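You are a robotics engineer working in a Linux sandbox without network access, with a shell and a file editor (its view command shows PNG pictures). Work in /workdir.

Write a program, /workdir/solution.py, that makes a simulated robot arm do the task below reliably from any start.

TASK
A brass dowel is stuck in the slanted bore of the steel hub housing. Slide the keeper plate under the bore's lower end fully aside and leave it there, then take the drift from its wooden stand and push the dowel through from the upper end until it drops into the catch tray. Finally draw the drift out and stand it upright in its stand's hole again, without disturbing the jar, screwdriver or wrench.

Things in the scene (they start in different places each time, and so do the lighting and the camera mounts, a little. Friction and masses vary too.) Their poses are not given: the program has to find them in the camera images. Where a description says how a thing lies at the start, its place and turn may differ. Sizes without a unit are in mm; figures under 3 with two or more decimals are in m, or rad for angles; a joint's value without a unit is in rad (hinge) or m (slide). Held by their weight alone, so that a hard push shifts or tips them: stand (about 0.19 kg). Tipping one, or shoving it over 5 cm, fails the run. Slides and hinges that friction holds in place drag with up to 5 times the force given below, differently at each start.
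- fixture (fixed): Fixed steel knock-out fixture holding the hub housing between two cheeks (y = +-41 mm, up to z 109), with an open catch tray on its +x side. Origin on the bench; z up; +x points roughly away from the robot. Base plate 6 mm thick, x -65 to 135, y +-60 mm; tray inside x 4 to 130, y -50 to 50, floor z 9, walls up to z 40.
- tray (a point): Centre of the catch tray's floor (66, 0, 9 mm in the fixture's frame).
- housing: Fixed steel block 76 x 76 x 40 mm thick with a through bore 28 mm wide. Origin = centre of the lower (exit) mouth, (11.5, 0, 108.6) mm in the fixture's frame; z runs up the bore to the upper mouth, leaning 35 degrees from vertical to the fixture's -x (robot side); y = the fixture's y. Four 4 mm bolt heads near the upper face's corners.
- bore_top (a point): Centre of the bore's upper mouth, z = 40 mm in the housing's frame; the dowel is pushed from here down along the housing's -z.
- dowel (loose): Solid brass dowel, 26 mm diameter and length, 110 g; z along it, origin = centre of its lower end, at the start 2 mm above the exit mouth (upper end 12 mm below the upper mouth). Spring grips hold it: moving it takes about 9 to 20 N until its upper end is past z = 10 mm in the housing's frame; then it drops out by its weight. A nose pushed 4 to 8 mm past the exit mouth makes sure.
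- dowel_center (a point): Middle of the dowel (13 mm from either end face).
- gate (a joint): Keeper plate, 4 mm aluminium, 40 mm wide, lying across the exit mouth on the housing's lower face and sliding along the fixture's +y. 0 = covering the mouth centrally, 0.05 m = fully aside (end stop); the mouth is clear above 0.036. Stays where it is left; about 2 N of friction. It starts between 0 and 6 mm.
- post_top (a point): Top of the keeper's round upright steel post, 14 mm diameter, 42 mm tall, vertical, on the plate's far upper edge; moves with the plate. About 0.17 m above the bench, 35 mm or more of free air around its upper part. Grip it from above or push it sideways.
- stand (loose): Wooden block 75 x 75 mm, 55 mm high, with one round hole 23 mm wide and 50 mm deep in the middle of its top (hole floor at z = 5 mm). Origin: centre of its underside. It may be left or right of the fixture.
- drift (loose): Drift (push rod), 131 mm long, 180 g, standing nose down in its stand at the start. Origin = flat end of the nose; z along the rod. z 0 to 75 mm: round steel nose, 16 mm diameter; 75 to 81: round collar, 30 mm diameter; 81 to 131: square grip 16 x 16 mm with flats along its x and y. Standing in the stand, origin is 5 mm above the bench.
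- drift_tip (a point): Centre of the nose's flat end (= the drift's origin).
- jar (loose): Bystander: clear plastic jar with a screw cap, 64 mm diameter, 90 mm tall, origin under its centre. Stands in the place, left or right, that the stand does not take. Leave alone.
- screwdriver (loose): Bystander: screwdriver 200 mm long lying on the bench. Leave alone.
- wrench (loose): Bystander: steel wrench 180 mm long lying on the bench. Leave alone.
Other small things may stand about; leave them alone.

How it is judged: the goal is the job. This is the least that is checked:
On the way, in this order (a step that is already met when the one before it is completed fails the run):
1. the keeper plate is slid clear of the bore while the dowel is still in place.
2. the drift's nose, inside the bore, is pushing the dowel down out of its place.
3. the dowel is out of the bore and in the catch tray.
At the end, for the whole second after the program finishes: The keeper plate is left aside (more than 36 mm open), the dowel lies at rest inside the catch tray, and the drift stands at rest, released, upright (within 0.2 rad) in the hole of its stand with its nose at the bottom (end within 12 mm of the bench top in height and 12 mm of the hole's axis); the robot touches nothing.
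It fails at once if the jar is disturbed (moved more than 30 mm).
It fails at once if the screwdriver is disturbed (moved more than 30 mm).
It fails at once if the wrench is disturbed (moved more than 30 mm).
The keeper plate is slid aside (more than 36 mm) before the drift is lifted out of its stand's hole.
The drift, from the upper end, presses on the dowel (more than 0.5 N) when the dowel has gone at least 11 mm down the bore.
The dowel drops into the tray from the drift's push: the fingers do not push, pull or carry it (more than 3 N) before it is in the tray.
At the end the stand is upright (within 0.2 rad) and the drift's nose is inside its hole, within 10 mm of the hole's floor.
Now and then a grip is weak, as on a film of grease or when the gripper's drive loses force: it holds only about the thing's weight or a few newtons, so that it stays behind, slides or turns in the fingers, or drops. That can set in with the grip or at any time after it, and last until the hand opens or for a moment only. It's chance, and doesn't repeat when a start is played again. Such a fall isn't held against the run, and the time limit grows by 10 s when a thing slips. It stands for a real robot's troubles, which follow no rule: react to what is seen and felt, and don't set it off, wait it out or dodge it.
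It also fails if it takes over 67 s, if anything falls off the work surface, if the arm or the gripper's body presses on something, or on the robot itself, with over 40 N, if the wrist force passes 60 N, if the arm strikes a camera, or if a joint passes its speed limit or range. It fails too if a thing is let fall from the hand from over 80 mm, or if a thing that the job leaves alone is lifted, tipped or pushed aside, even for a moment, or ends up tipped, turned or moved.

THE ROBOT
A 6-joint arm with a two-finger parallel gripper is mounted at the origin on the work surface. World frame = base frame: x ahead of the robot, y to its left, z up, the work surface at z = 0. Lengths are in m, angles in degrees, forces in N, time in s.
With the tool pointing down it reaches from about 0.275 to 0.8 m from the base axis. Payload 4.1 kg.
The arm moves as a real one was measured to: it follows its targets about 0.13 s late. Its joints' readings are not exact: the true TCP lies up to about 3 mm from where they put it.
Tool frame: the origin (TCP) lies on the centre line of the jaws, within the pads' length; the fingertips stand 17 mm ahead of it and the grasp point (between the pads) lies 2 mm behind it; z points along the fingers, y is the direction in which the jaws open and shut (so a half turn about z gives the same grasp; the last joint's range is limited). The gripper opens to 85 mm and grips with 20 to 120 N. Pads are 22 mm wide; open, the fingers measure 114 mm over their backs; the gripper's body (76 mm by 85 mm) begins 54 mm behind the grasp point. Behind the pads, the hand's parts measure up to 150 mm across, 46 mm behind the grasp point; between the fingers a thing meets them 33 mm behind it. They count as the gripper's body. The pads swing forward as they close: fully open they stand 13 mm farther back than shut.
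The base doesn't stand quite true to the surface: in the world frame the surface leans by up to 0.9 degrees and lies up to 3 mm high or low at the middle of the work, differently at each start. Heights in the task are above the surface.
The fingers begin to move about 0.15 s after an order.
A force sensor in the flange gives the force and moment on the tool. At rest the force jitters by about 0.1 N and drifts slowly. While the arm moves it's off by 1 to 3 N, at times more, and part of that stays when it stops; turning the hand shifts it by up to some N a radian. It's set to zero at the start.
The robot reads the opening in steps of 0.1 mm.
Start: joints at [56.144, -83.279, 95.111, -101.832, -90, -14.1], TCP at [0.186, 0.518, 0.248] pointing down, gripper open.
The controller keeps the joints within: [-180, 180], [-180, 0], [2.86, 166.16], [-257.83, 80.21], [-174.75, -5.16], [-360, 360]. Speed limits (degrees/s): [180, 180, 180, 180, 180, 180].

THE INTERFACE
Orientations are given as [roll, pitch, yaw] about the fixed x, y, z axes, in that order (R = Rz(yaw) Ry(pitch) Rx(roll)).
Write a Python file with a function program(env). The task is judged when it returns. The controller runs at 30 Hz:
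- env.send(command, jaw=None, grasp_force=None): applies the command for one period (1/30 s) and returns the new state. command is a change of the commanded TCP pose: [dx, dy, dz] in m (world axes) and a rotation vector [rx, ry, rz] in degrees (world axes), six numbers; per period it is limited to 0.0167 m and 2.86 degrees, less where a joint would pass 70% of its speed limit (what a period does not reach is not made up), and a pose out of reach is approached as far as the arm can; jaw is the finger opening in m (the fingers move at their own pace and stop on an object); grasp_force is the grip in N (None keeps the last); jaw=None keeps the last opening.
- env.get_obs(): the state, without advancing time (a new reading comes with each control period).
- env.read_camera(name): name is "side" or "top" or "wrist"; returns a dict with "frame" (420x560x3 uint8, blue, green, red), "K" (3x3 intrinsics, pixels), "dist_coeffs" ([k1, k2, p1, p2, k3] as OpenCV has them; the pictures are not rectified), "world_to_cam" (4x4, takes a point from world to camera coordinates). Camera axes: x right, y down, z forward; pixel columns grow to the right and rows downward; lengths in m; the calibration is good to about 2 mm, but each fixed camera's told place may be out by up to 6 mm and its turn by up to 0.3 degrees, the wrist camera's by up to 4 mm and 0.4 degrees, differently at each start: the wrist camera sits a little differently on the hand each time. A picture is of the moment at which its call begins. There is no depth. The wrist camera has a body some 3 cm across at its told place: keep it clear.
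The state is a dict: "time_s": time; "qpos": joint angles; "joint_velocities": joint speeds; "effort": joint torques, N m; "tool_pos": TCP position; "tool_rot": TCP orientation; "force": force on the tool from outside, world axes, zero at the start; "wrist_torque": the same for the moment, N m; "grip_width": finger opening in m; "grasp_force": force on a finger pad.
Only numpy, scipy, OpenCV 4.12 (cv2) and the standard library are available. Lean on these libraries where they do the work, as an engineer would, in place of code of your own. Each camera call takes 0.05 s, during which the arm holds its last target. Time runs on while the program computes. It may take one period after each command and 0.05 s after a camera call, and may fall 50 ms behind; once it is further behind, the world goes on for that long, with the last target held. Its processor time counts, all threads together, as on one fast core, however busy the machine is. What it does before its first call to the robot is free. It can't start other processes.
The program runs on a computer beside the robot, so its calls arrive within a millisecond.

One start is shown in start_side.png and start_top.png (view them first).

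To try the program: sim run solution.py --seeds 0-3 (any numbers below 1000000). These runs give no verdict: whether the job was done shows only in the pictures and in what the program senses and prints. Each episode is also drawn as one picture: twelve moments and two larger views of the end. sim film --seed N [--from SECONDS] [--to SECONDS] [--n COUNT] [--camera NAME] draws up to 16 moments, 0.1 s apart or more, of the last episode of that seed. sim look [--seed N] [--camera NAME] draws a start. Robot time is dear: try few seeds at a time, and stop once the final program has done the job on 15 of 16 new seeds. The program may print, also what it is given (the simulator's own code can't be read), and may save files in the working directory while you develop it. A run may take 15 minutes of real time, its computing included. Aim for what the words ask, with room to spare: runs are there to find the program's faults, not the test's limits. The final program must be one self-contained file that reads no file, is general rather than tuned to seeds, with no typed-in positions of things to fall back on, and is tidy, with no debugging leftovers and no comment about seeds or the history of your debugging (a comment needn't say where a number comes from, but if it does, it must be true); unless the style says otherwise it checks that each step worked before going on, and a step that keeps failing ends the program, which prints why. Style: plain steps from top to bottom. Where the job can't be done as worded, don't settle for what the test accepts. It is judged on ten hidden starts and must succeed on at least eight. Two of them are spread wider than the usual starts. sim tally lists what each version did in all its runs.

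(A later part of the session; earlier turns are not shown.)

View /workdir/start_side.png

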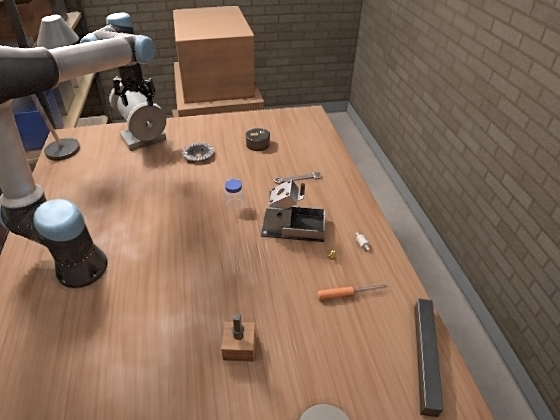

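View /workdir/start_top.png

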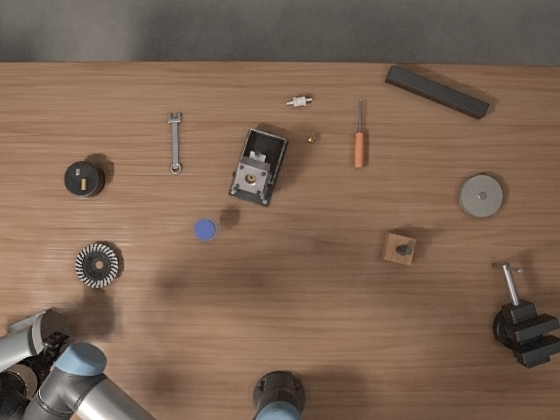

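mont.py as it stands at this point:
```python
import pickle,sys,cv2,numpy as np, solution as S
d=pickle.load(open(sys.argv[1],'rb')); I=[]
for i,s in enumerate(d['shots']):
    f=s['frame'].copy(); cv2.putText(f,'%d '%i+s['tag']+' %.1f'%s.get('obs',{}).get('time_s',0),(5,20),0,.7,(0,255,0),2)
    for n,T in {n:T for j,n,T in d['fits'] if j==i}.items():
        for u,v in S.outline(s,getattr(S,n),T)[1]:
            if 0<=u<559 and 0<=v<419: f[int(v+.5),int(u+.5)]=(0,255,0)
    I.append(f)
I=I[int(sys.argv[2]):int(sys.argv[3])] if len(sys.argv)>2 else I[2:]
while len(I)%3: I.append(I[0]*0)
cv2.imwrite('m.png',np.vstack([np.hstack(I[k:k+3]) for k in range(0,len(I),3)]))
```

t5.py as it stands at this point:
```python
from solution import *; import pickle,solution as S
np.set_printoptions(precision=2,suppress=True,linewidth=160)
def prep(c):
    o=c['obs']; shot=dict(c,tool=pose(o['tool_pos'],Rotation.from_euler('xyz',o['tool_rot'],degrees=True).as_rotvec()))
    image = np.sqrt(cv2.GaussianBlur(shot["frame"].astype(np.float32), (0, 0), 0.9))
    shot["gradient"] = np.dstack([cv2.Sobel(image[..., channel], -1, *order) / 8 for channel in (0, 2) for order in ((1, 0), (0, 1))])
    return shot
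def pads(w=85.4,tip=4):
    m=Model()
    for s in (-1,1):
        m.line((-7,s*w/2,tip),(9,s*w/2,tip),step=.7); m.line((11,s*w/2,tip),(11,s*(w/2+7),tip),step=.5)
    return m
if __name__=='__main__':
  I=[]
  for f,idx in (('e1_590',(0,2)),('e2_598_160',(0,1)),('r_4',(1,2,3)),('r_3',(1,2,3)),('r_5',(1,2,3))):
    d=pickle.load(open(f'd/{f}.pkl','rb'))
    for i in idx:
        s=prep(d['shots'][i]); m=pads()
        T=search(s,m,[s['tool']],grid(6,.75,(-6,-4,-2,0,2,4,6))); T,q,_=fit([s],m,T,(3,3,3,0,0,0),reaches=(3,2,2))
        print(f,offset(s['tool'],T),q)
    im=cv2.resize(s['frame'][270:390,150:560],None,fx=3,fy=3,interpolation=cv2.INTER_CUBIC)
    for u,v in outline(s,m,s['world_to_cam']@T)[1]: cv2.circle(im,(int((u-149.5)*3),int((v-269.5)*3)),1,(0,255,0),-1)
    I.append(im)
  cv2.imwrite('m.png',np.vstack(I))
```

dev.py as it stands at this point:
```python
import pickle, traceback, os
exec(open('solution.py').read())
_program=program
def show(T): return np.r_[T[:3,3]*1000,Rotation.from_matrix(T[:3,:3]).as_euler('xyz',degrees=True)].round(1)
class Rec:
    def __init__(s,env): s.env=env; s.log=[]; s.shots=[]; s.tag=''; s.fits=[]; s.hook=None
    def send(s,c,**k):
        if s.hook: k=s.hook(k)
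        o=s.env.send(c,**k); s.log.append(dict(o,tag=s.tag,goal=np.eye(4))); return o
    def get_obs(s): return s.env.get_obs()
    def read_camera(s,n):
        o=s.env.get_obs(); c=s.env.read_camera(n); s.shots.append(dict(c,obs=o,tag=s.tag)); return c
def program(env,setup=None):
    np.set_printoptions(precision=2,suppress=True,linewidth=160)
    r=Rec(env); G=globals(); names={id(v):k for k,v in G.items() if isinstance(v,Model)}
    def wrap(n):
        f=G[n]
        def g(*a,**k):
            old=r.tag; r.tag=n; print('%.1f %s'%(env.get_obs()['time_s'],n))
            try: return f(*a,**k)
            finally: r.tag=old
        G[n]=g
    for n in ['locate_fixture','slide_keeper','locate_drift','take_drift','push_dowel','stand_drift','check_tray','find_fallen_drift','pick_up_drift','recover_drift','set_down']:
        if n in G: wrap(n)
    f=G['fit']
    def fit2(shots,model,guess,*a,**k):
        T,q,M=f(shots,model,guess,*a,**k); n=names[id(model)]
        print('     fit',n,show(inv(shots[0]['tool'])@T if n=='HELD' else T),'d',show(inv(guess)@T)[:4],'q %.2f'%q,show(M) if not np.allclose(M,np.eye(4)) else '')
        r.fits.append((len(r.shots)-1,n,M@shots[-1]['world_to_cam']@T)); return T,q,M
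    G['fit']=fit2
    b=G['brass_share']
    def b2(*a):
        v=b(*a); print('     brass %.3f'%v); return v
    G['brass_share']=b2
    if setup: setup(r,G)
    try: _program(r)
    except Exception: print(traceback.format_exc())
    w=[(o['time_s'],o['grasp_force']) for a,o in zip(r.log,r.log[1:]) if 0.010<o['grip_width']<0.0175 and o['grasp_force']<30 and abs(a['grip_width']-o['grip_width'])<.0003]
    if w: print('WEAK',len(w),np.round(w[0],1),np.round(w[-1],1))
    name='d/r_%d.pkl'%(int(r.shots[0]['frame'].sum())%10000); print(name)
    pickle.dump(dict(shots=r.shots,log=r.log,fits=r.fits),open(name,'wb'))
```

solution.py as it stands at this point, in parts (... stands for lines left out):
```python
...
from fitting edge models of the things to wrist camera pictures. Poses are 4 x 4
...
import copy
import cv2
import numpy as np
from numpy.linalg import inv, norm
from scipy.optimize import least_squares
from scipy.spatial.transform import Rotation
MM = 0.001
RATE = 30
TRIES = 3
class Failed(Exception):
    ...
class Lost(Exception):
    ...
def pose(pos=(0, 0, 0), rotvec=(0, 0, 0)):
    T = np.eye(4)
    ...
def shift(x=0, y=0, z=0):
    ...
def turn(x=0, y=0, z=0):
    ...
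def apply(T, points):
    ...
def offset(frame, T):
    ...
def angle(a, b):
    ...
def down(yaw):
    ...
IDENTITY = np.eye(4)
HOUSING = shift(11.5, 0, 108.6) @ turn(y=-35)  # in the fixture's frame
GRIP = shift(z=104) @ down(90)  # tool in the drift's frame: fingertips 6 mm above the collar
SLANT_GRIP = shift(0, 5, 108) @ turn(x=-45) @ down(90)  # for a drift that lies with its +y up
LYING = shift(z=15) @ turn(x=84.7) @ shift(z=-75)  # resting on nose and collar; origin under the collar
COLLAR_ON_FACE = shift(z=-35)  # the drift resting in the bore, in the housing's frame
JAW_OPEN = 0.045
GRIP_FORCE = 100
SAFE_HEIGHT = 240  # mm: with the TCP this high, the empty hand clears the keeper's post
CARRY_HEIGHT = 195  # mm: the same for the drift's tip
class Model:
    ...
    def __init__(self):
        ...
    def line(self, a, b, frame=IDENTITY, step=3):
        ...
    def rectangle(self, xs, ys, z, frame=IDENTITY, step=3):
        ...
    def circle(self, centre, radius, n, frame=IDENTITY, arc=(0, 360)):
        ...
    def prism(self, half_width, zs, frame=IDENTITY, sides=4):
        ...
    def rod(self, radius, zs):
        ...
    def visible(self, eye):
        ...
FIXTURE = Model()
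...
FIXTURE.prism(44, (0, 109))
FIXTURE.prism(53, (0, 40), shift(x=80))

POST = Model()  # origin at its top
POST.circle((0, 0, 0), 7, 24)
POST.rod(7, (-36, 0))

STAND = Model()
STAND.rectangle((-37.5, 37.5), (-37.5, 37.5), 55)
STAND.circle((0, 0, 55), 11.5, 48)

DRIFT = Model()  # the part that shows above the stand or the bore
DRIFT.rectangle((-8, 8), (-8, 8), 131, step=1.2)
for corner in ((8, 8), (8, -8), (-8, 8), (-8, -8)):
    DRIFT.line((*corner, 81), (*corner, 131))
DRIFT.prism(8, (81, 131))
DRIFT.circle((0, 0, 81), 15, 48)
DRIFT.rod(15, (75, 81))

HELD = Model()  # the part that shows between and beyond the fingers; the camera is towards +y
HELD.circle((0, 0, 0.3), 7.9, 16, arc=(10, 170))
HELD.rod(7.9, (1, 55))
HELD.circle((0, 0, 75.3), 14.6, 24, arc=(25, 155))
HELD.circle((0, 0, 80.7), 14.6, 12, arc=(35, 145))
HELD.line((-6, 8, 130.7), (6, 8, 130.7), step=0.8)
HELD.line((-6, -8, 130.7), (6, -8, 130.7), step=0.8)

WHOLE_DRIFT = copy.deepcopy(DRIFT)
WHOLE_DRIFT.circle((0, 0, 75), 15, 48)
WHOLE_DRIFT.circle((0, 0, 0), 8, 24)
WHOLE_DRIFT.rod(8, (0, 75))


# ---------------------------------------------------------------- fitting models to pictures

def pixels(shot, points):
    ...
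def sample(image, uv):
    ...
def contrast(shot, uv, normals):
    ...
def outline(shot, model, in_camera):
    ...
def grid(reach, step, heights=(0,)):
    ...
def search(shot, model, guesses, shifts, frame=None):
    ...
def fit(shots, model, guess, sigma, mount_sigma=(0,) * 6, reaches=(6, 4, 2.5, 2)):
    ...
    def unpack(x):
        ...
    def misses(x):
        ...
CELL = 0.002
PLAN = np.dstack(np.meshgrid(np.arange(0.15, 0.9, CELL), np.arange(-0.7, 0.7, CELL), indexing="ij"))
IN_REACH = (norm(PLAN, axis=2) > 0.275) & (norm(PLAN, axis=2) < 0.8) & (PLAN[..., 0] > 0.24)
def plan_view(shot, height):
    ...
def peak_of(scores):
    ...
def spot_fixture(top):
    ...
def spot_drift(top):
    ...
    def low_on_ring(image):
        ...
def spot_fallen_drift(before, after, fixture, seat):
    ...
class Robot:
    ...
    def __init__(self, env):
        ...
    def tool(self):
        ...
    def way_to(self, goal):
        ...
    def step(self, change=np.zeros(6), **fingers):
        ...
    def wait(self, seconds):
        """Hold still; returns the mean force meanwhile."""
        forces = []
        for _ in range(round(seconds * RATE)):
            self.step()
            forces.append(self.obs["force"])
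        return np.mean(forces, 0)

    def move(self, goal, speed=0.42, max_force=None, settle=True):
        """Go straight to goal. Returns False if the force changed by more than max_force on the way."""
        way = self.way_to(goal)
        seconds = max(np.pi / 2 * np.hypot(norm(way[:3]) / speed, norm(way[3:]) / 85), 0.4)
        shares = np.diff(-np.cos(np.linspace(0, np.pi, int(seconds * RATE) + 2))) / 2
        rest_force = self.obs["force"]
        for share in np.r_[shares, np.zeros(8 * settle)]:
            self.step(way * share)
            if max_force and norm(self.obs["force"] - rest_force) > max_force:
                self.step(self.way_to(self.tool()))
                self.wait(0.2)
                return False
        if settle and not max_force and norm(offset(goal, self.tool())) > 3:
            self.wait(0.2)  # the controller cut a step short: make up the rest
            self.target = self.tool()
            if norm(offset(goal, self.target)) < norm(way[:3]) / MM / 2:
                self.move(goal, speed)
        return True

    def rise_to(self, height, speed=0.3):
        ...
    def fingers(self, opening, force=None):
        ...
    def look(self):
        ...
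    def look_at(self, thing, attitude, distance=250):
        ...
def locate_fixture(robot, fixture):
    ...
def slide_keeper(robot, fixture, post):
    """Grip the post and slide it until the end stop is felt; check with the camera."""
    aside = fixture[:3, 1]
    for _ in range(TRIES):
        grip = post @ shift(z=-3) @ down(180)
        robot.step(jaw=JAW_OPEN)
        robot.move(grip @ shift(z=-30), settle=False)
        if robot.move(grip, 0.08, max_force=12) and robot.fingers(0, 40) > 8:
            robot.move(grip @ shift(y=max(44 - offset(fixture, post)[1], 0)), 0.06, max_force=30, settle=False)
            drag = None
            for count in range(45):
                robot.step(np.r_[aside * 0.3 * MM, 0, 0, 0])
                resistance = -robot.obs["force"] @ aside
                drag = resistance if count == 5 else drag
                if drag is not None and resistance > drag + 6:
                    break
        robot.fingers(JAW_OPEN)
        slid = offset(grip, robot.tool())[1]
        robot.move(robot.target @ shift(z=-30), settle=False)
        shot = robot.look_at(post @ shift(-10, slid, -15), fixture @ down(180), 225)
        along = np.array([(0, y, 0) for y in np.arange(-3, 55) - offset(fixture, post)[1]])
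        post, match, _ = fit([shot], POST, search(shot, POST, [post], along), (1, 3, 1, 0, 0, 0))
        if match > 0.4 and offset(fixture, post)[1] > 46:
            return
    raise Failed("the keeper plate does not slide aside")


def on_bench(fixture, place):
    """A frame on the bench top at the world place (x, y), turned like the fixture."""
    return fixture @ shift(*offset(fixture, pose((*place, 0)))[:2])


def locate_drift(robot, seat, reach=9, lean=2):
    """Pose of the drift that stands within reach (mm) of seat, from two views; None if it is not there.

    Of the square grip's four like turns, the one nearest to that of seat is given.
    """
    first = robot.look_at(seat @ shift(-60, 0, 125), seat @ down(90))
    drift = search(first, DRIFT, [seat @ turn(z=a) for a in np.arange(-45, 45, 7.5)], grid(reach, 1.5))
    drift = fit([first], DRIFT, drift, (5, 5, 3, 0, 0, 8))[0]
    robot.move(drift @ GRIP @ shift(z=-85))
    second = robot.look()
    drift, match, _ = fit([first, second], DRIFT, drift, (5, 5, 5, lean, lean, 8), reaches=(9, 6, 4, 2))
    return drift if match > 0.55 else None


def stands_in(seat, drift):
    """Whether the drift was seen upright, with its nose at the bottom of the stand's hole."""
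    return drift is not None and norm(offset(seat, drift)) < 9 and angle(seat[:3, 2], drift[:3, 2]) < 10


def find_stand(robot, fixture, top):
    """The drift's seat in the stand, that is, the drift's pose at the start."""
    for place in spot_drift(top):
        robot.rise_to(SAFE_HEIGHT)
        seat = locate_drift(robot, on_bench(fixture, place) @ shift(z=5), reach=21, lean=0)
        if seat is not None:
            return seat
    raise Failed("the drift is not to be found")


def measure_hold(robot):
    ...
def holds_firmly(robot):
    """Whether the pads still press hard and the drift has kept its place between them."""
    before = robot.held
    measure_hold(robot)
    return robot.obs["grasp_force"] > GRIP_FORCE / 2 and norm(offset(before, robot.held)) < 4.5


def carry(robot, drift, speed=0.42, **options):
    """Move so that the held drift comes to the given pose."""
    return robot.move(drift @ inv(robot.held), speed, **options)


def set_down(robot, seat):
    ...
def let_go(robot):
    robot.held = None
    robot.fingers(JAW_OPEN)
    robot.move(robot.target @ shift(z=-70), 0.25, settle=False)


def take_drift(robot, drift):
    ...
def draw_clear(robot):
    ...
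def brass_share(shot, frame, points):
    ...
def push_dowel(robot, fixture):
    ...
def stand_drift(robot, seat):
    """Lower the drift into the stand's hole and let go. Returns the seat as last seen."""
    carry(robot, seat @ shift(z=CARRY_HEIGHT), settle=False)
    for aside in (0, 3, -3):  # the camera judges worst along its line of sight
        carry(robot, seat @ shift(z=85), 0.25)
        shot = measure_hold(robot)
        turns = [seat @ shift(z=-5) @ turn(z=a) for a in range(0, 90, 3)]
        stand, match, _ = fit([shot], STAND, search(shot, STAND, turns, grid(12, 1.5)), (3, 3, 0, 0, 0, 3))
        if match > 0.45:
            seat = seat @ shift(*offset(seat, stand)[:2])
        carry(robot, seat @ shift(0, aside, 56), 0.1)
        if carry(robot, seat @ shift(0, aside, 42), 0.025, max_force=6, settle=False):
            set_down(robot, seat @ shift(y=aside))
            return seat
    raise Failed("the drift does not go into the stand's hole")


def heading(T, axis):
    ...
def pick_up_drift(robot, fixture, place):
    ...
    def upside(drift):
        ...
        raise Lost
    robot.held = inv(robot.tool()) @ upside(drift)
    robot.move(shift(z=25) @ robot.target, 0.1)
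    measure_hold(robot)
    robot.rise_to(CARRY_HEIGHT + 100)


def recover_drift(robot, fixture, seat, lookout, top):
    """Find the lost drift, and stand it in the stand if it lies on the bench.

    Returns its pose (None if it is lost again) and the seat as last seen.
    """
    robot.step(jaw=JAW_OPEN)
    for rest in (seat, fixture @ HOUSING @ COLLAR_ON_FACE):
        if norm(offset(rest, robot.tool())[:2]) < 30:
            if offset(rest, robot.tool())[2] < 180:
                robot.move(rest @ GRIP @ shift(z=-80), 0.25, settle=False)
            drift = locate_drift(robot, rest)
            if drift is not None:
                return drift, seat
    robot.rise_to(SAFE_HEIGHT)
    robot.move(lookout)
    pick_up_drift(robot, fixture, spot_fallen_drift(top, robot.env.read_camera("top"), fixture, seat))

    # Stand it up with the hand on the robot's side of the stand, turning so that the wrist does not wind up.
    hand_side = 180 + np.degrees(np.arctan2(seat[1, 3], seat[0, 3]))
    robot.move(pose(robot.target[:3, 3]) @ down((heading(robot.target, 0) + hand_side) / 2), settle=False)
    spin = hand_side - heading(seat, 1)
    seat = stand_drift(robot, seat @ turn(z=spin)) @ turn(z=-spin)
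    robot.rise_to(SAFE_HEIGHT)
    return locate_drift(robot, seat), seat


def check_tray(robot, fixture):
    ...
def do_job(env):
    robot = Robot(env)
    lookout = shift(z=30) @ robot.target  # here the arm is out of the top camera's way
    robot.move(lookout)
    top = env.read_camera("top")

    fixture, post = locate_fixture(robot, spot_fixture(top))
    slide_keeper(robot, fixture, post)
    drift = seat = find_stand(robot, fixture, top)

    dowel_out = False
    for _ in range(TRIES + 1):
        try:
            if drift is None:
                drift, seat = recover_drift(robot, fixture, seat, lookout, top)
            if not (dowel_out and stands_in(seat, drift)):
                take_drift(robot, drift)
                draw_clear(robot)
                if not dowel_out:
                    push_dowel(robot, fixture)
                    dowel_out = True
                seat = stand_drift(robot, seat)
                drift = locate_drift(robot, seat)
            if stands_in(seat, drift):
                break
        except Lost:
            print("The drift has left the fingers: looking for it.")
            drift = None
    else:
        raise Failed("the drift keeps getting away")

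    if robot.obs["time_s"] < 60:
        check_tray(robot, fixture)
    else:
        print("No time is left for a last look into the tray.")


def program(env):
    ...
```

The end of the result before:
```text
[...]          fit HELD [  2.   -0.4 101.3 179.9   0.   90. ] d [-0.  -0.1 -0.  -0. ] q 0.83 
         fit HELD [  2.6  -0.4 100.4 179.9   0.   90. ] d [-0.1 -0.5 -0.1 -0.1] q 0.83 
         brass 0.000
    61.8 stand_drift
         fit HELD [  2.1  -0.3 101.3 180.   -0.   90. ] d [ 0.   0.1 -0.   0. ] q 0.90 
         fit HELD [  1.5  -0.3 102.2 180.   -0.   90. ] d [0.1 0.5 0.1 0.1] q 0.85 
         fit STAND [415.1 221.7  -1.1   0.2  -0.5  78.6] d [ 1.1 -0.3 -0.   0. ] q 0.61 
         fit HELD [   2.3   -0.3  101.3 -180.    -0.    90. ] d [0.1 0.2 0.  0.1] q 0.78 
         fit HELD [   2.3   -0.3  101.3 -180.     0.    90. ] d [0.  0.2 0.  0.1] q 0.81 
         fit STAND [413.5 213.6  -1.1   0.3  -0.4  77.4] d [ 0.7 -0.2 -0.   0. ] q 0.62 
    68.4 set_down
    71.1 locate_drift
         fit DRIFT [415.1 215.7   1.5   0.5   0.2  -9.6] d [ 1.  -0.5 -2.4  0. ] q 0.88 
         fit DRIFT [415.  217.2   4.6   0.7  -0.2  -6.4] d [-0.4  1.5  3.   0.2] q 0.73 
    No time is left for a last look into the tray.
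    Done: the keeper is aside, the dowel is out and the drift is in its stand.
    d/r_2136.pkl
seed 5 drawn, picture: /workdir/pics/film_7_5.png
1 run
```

```bash
cd /workdir; python3 mont.py d/r_2136.pkl 5 26
```

View /workdir/m.png

View /workdir/pics/film_7_5.png

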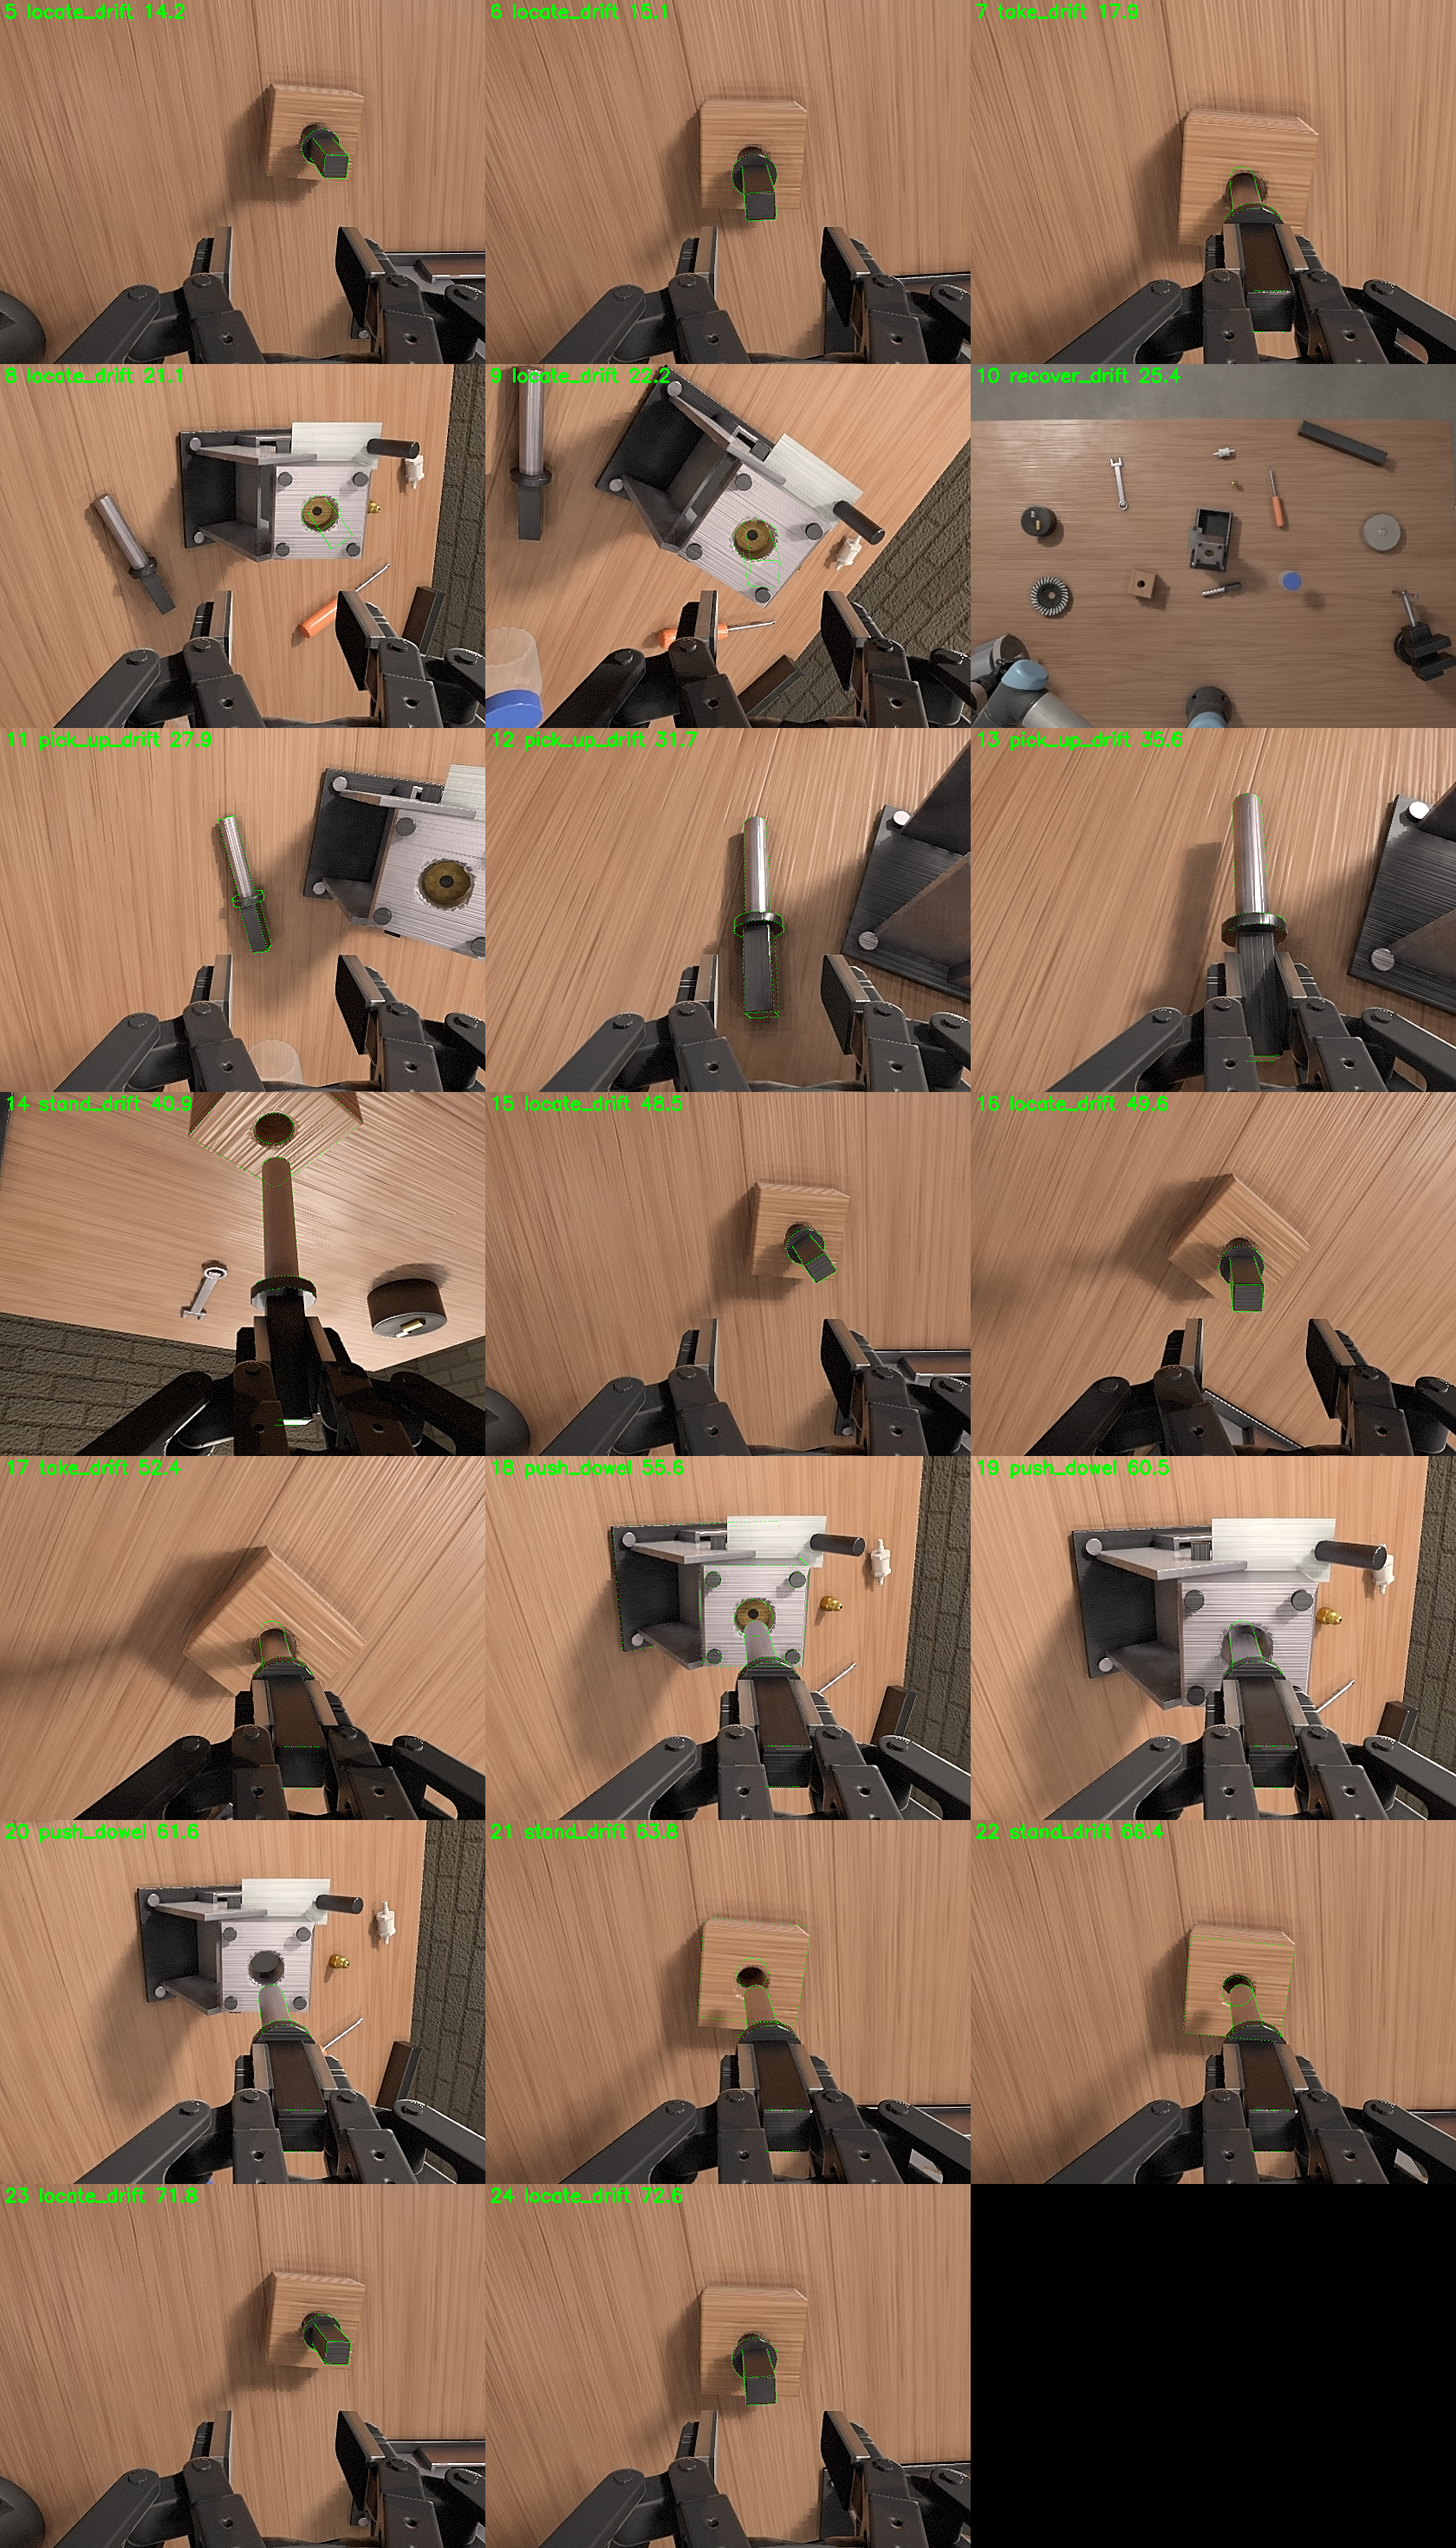

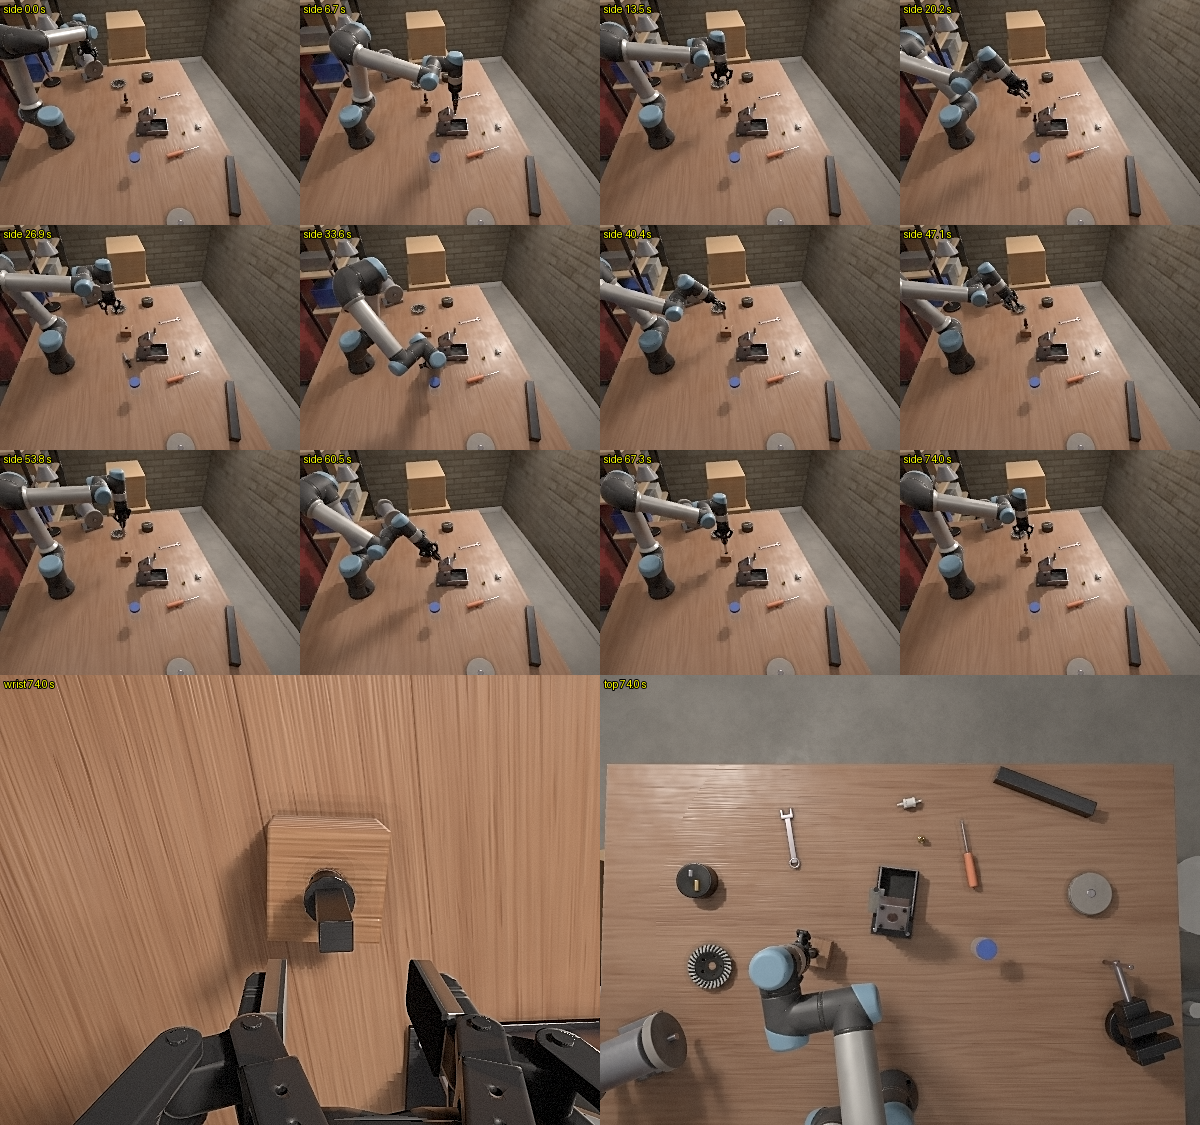

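```bash
cd /workdir; python3 - <<'E'
s=open('solution.py').read()
a=s.index('STAND = Model()'); b=s.index('HELD = Model()')
s=s[:a]+'''HOLE = Model()  # the part of its rim that the held drift does not hide; in the frame of the seated drift
HOLE.circle((0, 0, 50), 12, 48, arc=(-30, 210))

DRIFT = Model()  # the part that shows above the stand or the bore, less a little for its bevelled edges
DRIFT.rectangle((-7.8, 7.8), (-7.8, 7.8), 130.7, step=1.2)
for corner in ((7.8, 7.8), (7.8, -7.8), (-7.8, 7.8), (-7.8, -7.8)):
    DRIFT.line((*corner, 81), (*corner, 130.7))
DRIFT.prism(7.8, (81, 130.7))
DRIFT.circle((0, 0, 80.7), 14.6, 48)
DRIFT.rod(14.6, (75.3, 80.7))

'''+s[b:]
s=s.replace("WHOLE_DRIFT.circle((0, 0, 75), 15, 48)","WHOLE_DRIFT.circle((0, 0, 75.3), 14.6, 48)")
open('solution.py','w').write(s)
E
cat > t8.py <<'E'
from t5 import *
for f in ('r_3','r_4','r_5','r_2136'):
    d=pickle.load(open(f'd/{f}.pkl','rb')); M=None
    W=lambda j,T: inv(d['shots'][j]['world_to_cam'])@T
    D=[(j,W(j,T)) for j,n,T in d['fits'] if n=='DRIFT']; seat=D[1][1]
    for j,n,T in d['fits']:
        s=prep(d['shots'][j])
        if n=='STAND':
            g=W(j,T); cam=inv(s['world_to_cam'])[:3,3]; a=np.degrees(np.arctan2(*(inv(seat)@np.r_[cam,1])[1::-1]))-90
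            g=seat@turn(z=a); out=[]
            for dx,dy in ((0,0),(6,6),(-6,-6),(5,-7)):
                H,q,_=fit([s],HOLE,search(s,HOLE,[g@shift(dx,dy)],grid(12,.75)),(2,2,0,0,0,0),reaches=(2,2)); out+=[offset(g,H)[:2].round(1),round(q,2)]
            print(f,j,'hole',*out)
    for (j,_),(k,g) in zip(D[::2],D[1::2]):
        s=prep(d['shots'][j]); 
        T=search(s,DRIFT,[g@turn(z=a+3) for a in np.arange(-45,45,7.5)],grid(12,1.5)); T,q,_=fit([s],DRIFT,T,(5,5,0,0,0,8))
        print(f,j,'drift',offset(g,T).round(1),round(q,2))
    s=prep(d['shots'][5]);
E
python3 t8.py
```

```text
r_3 10 hole [-0.1 -0.2] 0.88 [-0.1 -0.2] 0.88 [-0.1 -0.2] 0.88 [ 0.1 -0.2] 0.83
r_3 5 drift [ 0.2 -0.3 -0. ] 0.89
r_4 10 hole [-0.  -0.2] 0.92 [-0.  -0.2] 0.92 [-0.  -0.2] 0.92 [-0.3 -0.1] 0.9
r_4 5 drift [1.2 0.1 0. ] 0.84
r_5 10 hole [ 0.6 -0.5] 0.88 [ 0.6 -0.5] 0.88 [ 0.6 -0.5] 0.88 [ 0.5 -0.4] 0.88
r_5 5 drift [0.1 0.1 0. ] 0.88
r_2136 14 hole [0.2 3.1] 1.0 [0.2 3.1] 1.0 [0.2 3.1] 1.0 [0.3 3.1] 1.0
r_2136 21 hole [ 0.5 -0.3] 0.88 [ 0.5 -0.3] 0.88 [ 0.5 -0.3] 0.88 [ 0.5 -0.3] 0.83
r_2136 22 hole [ 0.5 -0.3] 0.73 [ 0.5 -0.3] 0.73 [ 0.5 -0.3] 0.73 [ 0.6 -0.5] 0.71
r_2136 5 drift [ 0.3 -0.1  0. ] 0.86
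r_2136 8 drift [ 1.2 -0.2  0. ] 0.6
r_2136 15 drift [ 1.4 -1.3 -0. ] 0.96
r_2136 23 drift [ 0.2 -0.1 -0. ] 0.87
```

```bash
cd /workdir; python3 - <<'E'
s=open('solution.py').read()
def rep(a,b):
    global s
    assert a in s,a
    s=s.replace(a,b)
def between(a,b,new):
    global s
    i=s.index(a); j=s.index(b,i); s=s[:i]+new+s[j:]
between("        seconds = max(np.pi","        rest_force",'''        cruise = np.hypot(norm(way[:3]) / speed, norm(way[3:]) / 84)
        ramp = np.clip(0.6 * cruise, 0.2, 0.55)
        steps = int((max(cruise, ramp) + ramp) * RATE) + 1
        times = (np.arange(steps) + 0.5) / RATE
        shares = np.sin(np.pi / 2 * np.minimum(np.minimum(times, times[::-1]) / ramp, 1)) ** 2
        shares /= shares.sum()
''')
s=s.replace("speed=0.42","speed=0.46")
rep("def carry(robot, drift, speed=0.46","def carry(robot, drift, speed=0.4")
between("def locate_drift","def find_stand",'''def sight_drift(shot, seat, reach, lean):
    """Best pose for a drift within reach (mm) of seat in one picture, and how well it matches.

    Of the square grip's four like turns, the one nearest to that of seat is given.
    """
    drift = search(shot, DRIFT, [seat @ turn(z=a) for a in np.arange(-45, 45, 7.5)], grid(reach, 1.5))
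    return fit([shot], DRIFT, drift, (5, 5, 0, lean, lean, 8))[:2]


def locate_drift(robot, seat, reach=9, lean=2):
    """Pose of the drift that stands near seat, from two views; None if it is not there."""
    first = robot.look_at(seat @ shift(-60, 0, 125), seat @ down(90))
    drift, match = sight_drift(first, seat, reach, 0)
    if match > 0.55:
        robot.move(drift @ GRIP @ shift(z=-80))
        shots = [first, robot.look()]
        drift, match, _ = fit(shots, DRIFT, drift, (5, 5, 0.6, lean, lean, 8), reaches=(9, 6, 4, 2))
    return drift if match > 0.6 else None


''')
between("        turns = [seat","        carry(robot, seat @ shift(0, aside, 56)",'''        hole = search(shot, HOLE, [seat], grid(12, 0.75))
        hole, match, _ = fit([shot], HOLE, hole, (2, 2, 0, 0, 0, 0), reaches=(2, 2))
        seat = hole if match > 0.6 else seat
''')
rep("robot.target @ shift(z=-70), 0.25, settle=False)","robot.target @ shift(z=-80), 0.25, settle=False)")
between("def recover_drift","    robot.step(jaw=JAW_OPEN)",'''def stands_upright(robot, seat):
    """Whether the drift just let go is seen upright, with its nose at the bottom of the stand's hole."""
    robot.wait(0.25)
    drift, match = sight_drift(robot.look(), seat, 6, 2)
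    return match > 0.6 and norm(offset(seat, drift)) < 9 and angle(seat[:3, 2], drift[:3, 2]) < 10


def recover_drift(robot, fixture, seat, lookout, top):
    """Find the lost drift in the stand or the bore, or else fetch it from the bench into the stand.

    Returns its pose (None if it is lost again) and the seat as last seen.
    """
''')
between("            if not (dowel_out and stands_in","        except Lost:",'''                if dowel_out and drift is not None and norm(offset(seat, drift)) < 9:
                    break
            take_drift(robot, drift)
            draw_clear(robot)
            if not dowel_out:
                push_dowel(robot, fixture)
                dowel_out = True
            seat = stand_drift(robot, seat)
            if stands_upright(robot, seat):
                break
            drift = None
''')
open('solution.py','w').write(s)
s=open('dev.py').read()
s=s.replace("        print('     fit',n,show(inv(shots[0]['tool'])@T if n=='HELD' else T),'d',show(inv(guess)@T)[:4],","        print('     fit',n,show(inv(shots[0]['tool'])@T if n=='HELD' else T),")
open('dev.py','w').write(s)
E
cat > brief.sh <<'E'
# join the fit lines of each step
awk '/^ +(fit|brass)/{gsub(/ +/," "); printf " |%s",$0; next}{printf "\n%s",$0}' | grep -v drawn | sed 's/ fit //g; s/(forces smoothed.*limit)//'
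E
sim run dev.py --seeds 6-11 | sh brief.sh
```

```text

seed 6: ran (39.83 s, 1.53 s of it while the program computed)
  peaks : {'wrist_N': 18.38, 'joint_speed': 0.53}
  printed:
    1.1 locate_fixture |FIXTURE [561.9 -7.9 3.2 -0. 0.7 -3.7] q 0.84 [ 0.8 0.3 -1.2 -0. 0. -0. ] |POST [618.9 -8.8 177.6 -0. 0.7 -3.7] q 0.75 
    5.7 slide_keeper |POST [622.2 38. 177.6 -0. 0.7 -3.7] q 0.80 
    11.4 locate_drift |DRIFT [365.5 394.6 10.7 0.4 0.6 35.3] q 0.88  |DRIFT [365.5 394.5 10.9 0.4 0.5 36.5] q 0.86 
    15.0 take_drift |HELD [ -0.5 0.3 104.2 179.7 -0. 90. ] q 0.75  |HELD [ -1. 0.2 99.2 177.9 -0. 90. ] q 0.80 
    19.1 push_dowel |HELD [ -0.6 0.3 104.3 179.8 0. 90. ] q 0.80  |HELD [ -0.6 0.2 104.4 179.8 0. 90. ] q 0.80  |FIXTURE [560.8 -7.6 2.8 -0. 0.7 -3.7] q 0.68  |HELD [ -0.9 0.4 104.5 179.7 0. 90. ] q 0.78  |HELD [ -1.9 0.3 100.3 177.9 0. 90. ] q 0.75  |HELD [ -0.9 0.2 104.6 179.7 -0. 90. ] q 0.82  |HELD [ -0.9 0.3 104.6 179.7 -0. 90. ] q 0.84  | brass 0.000
    27.5 stand_drift |HELD [ -0.8 0.2 104.7 179.8 -0. 90. ] q 0.82  |HELD [ -0.8 0.2 104.7 179.8 0. 90. ] q 0.84  |HOLE [365.7 394.2 10.9 0.4 0.5 36.5] q 1.00 
    32.1 set_down |DRIFT [365.4 394. 10.9 0.1 0.5 35.7] q 0.84 
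    35.3 check_tray | brass 0.030
    Done: the keeper is aside, the dowel is out and the drift is in its stand.
    d/r_6631.pkl
seed 7: ran (37.15 s, 1.45 s of it while the program computed)
  peaks : {'wrist_N': 17.01, 'joint_speed': 0.5}
  printed:
    1.1 locate_fixture |FIXTURE [625.8 -23.4 1.1 0.3 -0.2 -8.7] q 0.88 [-1.2 0.2 -0.4 -0.1 0. 0. ] |POST [679.6 -29.4 176.8 0.3 -0.2 -8.7] q 0.80 
    5.8 slide_keeper |POST [686.9 16.4 177.2 0.3 -0.2 -8.7] q 0.78 
    11.4 locate_drift |DRIFT [ 435.9 -178.7 4.5 0.4 -0.1 -27.4] q 0.88  |DRIFT [ 436.3 -179. 4.2 0.4 -0.1 -25.4] q 0.91 
    14.5 take_drift |HELD [ -0.2 -0.2 104.3 179.7 0. 90. ] q 0.72  |HELD [ -3.3 0.1 104. 178. 0. 90. ] q 0.66 
    18.6 push_dowel |HELD [ -0.3 -0.2 104.5 179.6 0. 90. ] q 0.83  |HELD [ -0.3 -0.2 104.5 179.6 0. 90. ] q 0.84  |FIXTURE [625.4 -22.9 0.5 0.3 -0.2 -8.7] q 0.62  |HELD [ -0.6 -0. 104.6 179.5 0. 90. ] q 0.73  |HELD [ -0.6 -0.1 104.6 179.5 0. 90. ] q 0.75  |HELD [ -0.6 -0.3 104.8 179.6 0. 90. ] q 0.82  |HELD [ -0.6 -0.2 104.8 179.6 0. 90. ] q 0.85  | brass 0.000
    26.4 stand_drift |HELD [ -0.4 -0. 105. 179.8 0. 90. ] q 0.84  |HELD [ -0.4 -0. 105. 179.8 0. 90. ] q 0.85  |HOLE [ 436.1 -179.5 4.2 0.4 -0.1 -25.4] q 0.88 
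    30.3 set_down |DRIFT [ 436.1 -178.5 4.2 0.6 0.1 -24.4] q 0.88 
    33.5 check_tray | brass 0.034
    Done: the keeper is aside, the dowel is out and the drift is in its stand.
    d/r_5293.pkl
seed 8: ran (37.86 s, 1.46 s of it while the program computed)
  peaks : {'wrist_N': 18.21, 'joint_speed': 0.54}
  printed:
    1.1 locate_fixture |FIXTURE [458.8 26.9 0.4 -0.3 0.4 10.1] q 0.84 [-1.1 0.1 -0.1 -0.2 0. 0. ] |POST [513.2 40.2 174.7 -0.3 0.4 10.1] q 0.81 
    5.5 slide_keeper |POST [505.1 86.8 174.6 -0.3 0.4 10.1] q 0.86 
    11.2 locate_drift |DRIFT [487.9 340.2 3.3 -0.4 0.3 -3.9] q 0.80  |DRIFT [487.6 340.4 3.7 -0.4 0.3 -2.9] q 0.79 
    14.2 take_drift |HELD [ -0.4 -0.4 103.9 -179.9 0. 90. ] q 0.82  |HELD [ -1.7 -0.2 105.8 -179.9 0. 90. ] q 0.76 
    18.3 push_dowel |HELD [ -0.3 -0.3 104. -179.8 0. 90. ] q 0.86  |HELD [ -0.3 -0.3 104. -179.8 0. 90. ] q 0.86  |FIXTURE [458. 27.2 -0.3 -0.3 0.4 10.1] q 0.75  |HELD [ -0.4 -0.2 104. -179.8 0. 90. ] q 0.79  |HELD [ -0.4 -0.3 104. -179.8 0. 90. ] q 0.77  |HELD [ -0.4 -0.3 104.1 -179.8 0. 90. ] q 0.87  |HELD [ 0.2 -0.3 103.2 -179.9 0. 90. ] q 0.89  | brass 0.000
    26.5 stand_drift |HELD [ -0.1 -0.2 104.1 -179.8 -0. 90. ] q 0.80  |HELD [ 0.5 -0.4 103.2 -179.8 0. 90. ] q 0.78  |HOLE [487.8 340.3 3.7 -0.4 0.3 -2.9] q 0.96 
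    30.9 set_down |DRIFT [488.1 340.7 3.7 -0.1 0.1 -2.4] q 0.83 
    34.1 check_tray | brass 0.041
    Done: the keeper is aside, the dowel is out and the drift is in its stand.
    d/r_1348.pkl
seed 9: ran (38.67 s, 1.53 s of it while the program computed)
  peaks : {'wrist_N': 14.85, 'joint_speed': 0.53}
  printed:
    1.1 locate_fixture |FIXTURE [ 526.4 -128.9 0.7 -0.2 0.8 9.8] q 0.82 [ 1.9 -0.5 -0.4 0.1 -0. -0. ] |POST [ 582.4 -117.9 175.1 -0.2 0.8 9.8] q 0.87 
    5.9 slide_keeper |POST [574. -69.7 174.8 -0.2 0.8 9.8] q 0.74 
    11.6 locate_drift |DRIFT [530.2 203.7 3.5 -0. 0.9 22.7] q 0.85  |DRIFT [530. 203.4 3.7 0. 0.9 26. ] q 0.75 
    14.6 take_drift |HELD [ -0.4 0.1 104.1 180. 0. 90. ] q 0.76  |HELD [ -1.1 0.3 105. 179.9 0. 90. ] q 0.79 
    18.7 push_dowel |HELD [ -0.7 0. 104.3 179.8 0. 90. ] q 0.82  |HELD [ -2. 0.1 107. -179.9 0. 90. ] q 0.84  |FIXTURE [ 526.4 -129. -1.7 -0.2 0.8 9.8] q 0.65  |HELD [ -0.9 -0. 104.3 179.8 -0. 90. ] q 0.82  |HELD [ -0.8 -0. 104.3 179.8 0. 90. ] q 0.81  |HELD [ -1.1 0.1 104.4 179.7 0. 90. ] q 0.86  |HELD [ -1.1 0.1 104.4 179.7 0. 90. ] q 0.85  | brass 0.000
    27.0 stand_drift |HELD [ -1.2 -0. 104.5 179.7 0. 90. ] q 0.86  |HELD [ -1.7 0. 105.4 179.8 0. 90. ] q 0.80  |HOLE [531.2 203.9 3.6 0. 0.9 26. ] q 0.73 
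    31.5 set_down |DRIFT [531.4 204.9 3.6 0. 0.1 28.9] q 0.81 
    34.6 check_tray | brass 0.041
    Done: the keeper is aside, the dowel is out and the drift is in its stand.
    d/r_5956.pkl
seed 10: ran (37.35 s, 1.55 s of it while the program computed)
  peaks : {'wrist_N': 16.83, 'joint_speed': 0.52}
  printed:
    1.1 locate_fixture |FIXTURE [ 549.4 -117.9 -0.8 0. 0.7 -11.3] q 0.84 [-2.5 1.9 1. -0. -0.1 -0. ] |POST [ 606.1 -125.2 174. 0. 0.7 -11.3] q 0.76 
    5.8 slide_keeper |POST [615.2 -80.4 174.1 0. 0.7 -11.3] q 0.86 
    11.5 locate_drift |DRIFT [ 398.5 -268.7 5.5 -0.2 0.7 -28.4] q 0.89  |DRIFT [ 398.7 -269. 5.3 -0.2 0.7 -27.4] q 0.90 
    14.6 take_drift |HELD [ -0.4 -0.1 104.3 179.7 0. 90. ] q 0.70  |HELD [ -1.2 0. 106. 180. 0. 90. ] q 0.78 
    18.8 push_dowel |HELD [ -1.1 0.2 106. 180. 0. 90. ] q 0.80  |HELD [ -1.1 0.2 106. 180. 0. 90. ] q 0.84  |FIXTURE [ 549.5 -117.4 -1. 0. 0.7 -11.3] q 0.69  |HELD [ -1.2 0.2 106. -180. -0. 90. ] q 0.80  |HELD [ -1.8 0.1 101. 178. -0. 90. ] q 0.64  |HELD [ -1.2 -0. 106. 180. 0. 90. ] q 0.84  |HELD [ -1.8 0.1 107. -180. -0. 90. ] q 0.85  | brass 0.002
    26.5 stand_drift |HELD [ -1.1 0.2 106.1 -180. 0. 90. ] q 0.93  |HELD [ -1.1 0.2 106.1 -180. 0. 90. ] q 0.92  |HOLE [ 398.4 -269.5 5.3 -0.2 0.7 -27.4] q 0.85 
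    30.4 set_down |DRIFT [ 398.7 -268.4 5.3 -0.1 0.8 -26.4] q 0.91 
    33.7 check_tray | brass 0.045
    Done: the keeper is aside, the dowel is out and the drift is in its stand.
    d/r_8582.pkl
seed 11: ran (39.15 s, 1.55 s of it while the program computed)
  peaks : {'wrist_N': 20.51, 'joint_speed': 0.53}
  printed:
    1.1 locate_fixture |FIXTURE [522.6 -82.9 -3.5 -0.3 0. -15.8] q 0.84 [ 0.5 1.3 1.9 -0.3 0.3 0.1] |POST [575.6 -95.9 172.2 -0.3 0. -15.8] q 0.76 
    5.8 slide_keeper |POST [588.9 -49.2 172. -0.3 0. -15.8] q 0.64 
    11.6 locate_drift |DRIFT [ 392.9 -331.9 2.8 -0.2 0.2 17.4] q 0.91  |DRIFT [ 392.9 -332.1 2.8 -0.2 0.2 16.6] q 0.90 
    15.0 take_drift |HELD [ -0.6 0.2 104.2 179.8 0. 90. ] q 0.75  |HELD [ -1.3 0.3 105.1 179.8 0. 90. ] q 0.76 
    19.1 push_dowel |HELD [ -1. 0.1 104.5 179.7 -0. 90. ] q 0.77  |HELD [ -1.6 0.1 105.4 179.8 -0. 90. ] q 0.85  |FIXTURE [522.3 -82.1 -3.2 -0.3 0. -15.8] q 0.76  |HELD [ -1.9 0.2 105.6 179.8 -0. 90. ] q 0.79  |HELD [ -4. 0.3 103.5 177.9 -0. 90. ] q 0.63  |HELD [ -1.9 0.1 105.7 179.8 -0. 90. ] q 0.89  |HELD [ -1.9 0.1 105.7 179.8 -0. 90. ] q 0.89  | brass 0.000
    27.3 stand_drift |HELD [ -1.7 0.1 105.8 179.9 -0. 90. ] q 0.87  |HELD [ -1.1 0.2 104.9 179.8 -0. 90. ] q 0.84  |HOLE [ 394.4 -331.8 2.8 -0.2 0.2 16.6] q 0.71 
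    31.6 set_down |DRIFT [ 393.8 -330.7 2.8 -0.4 0. 18.9] q 0.83 
    34.9 check_tray | brass 0.048
    Done: the keeper is aside, the dowel is out and the drift is in its stand.
    d/r_8476.pkl
6 run
```

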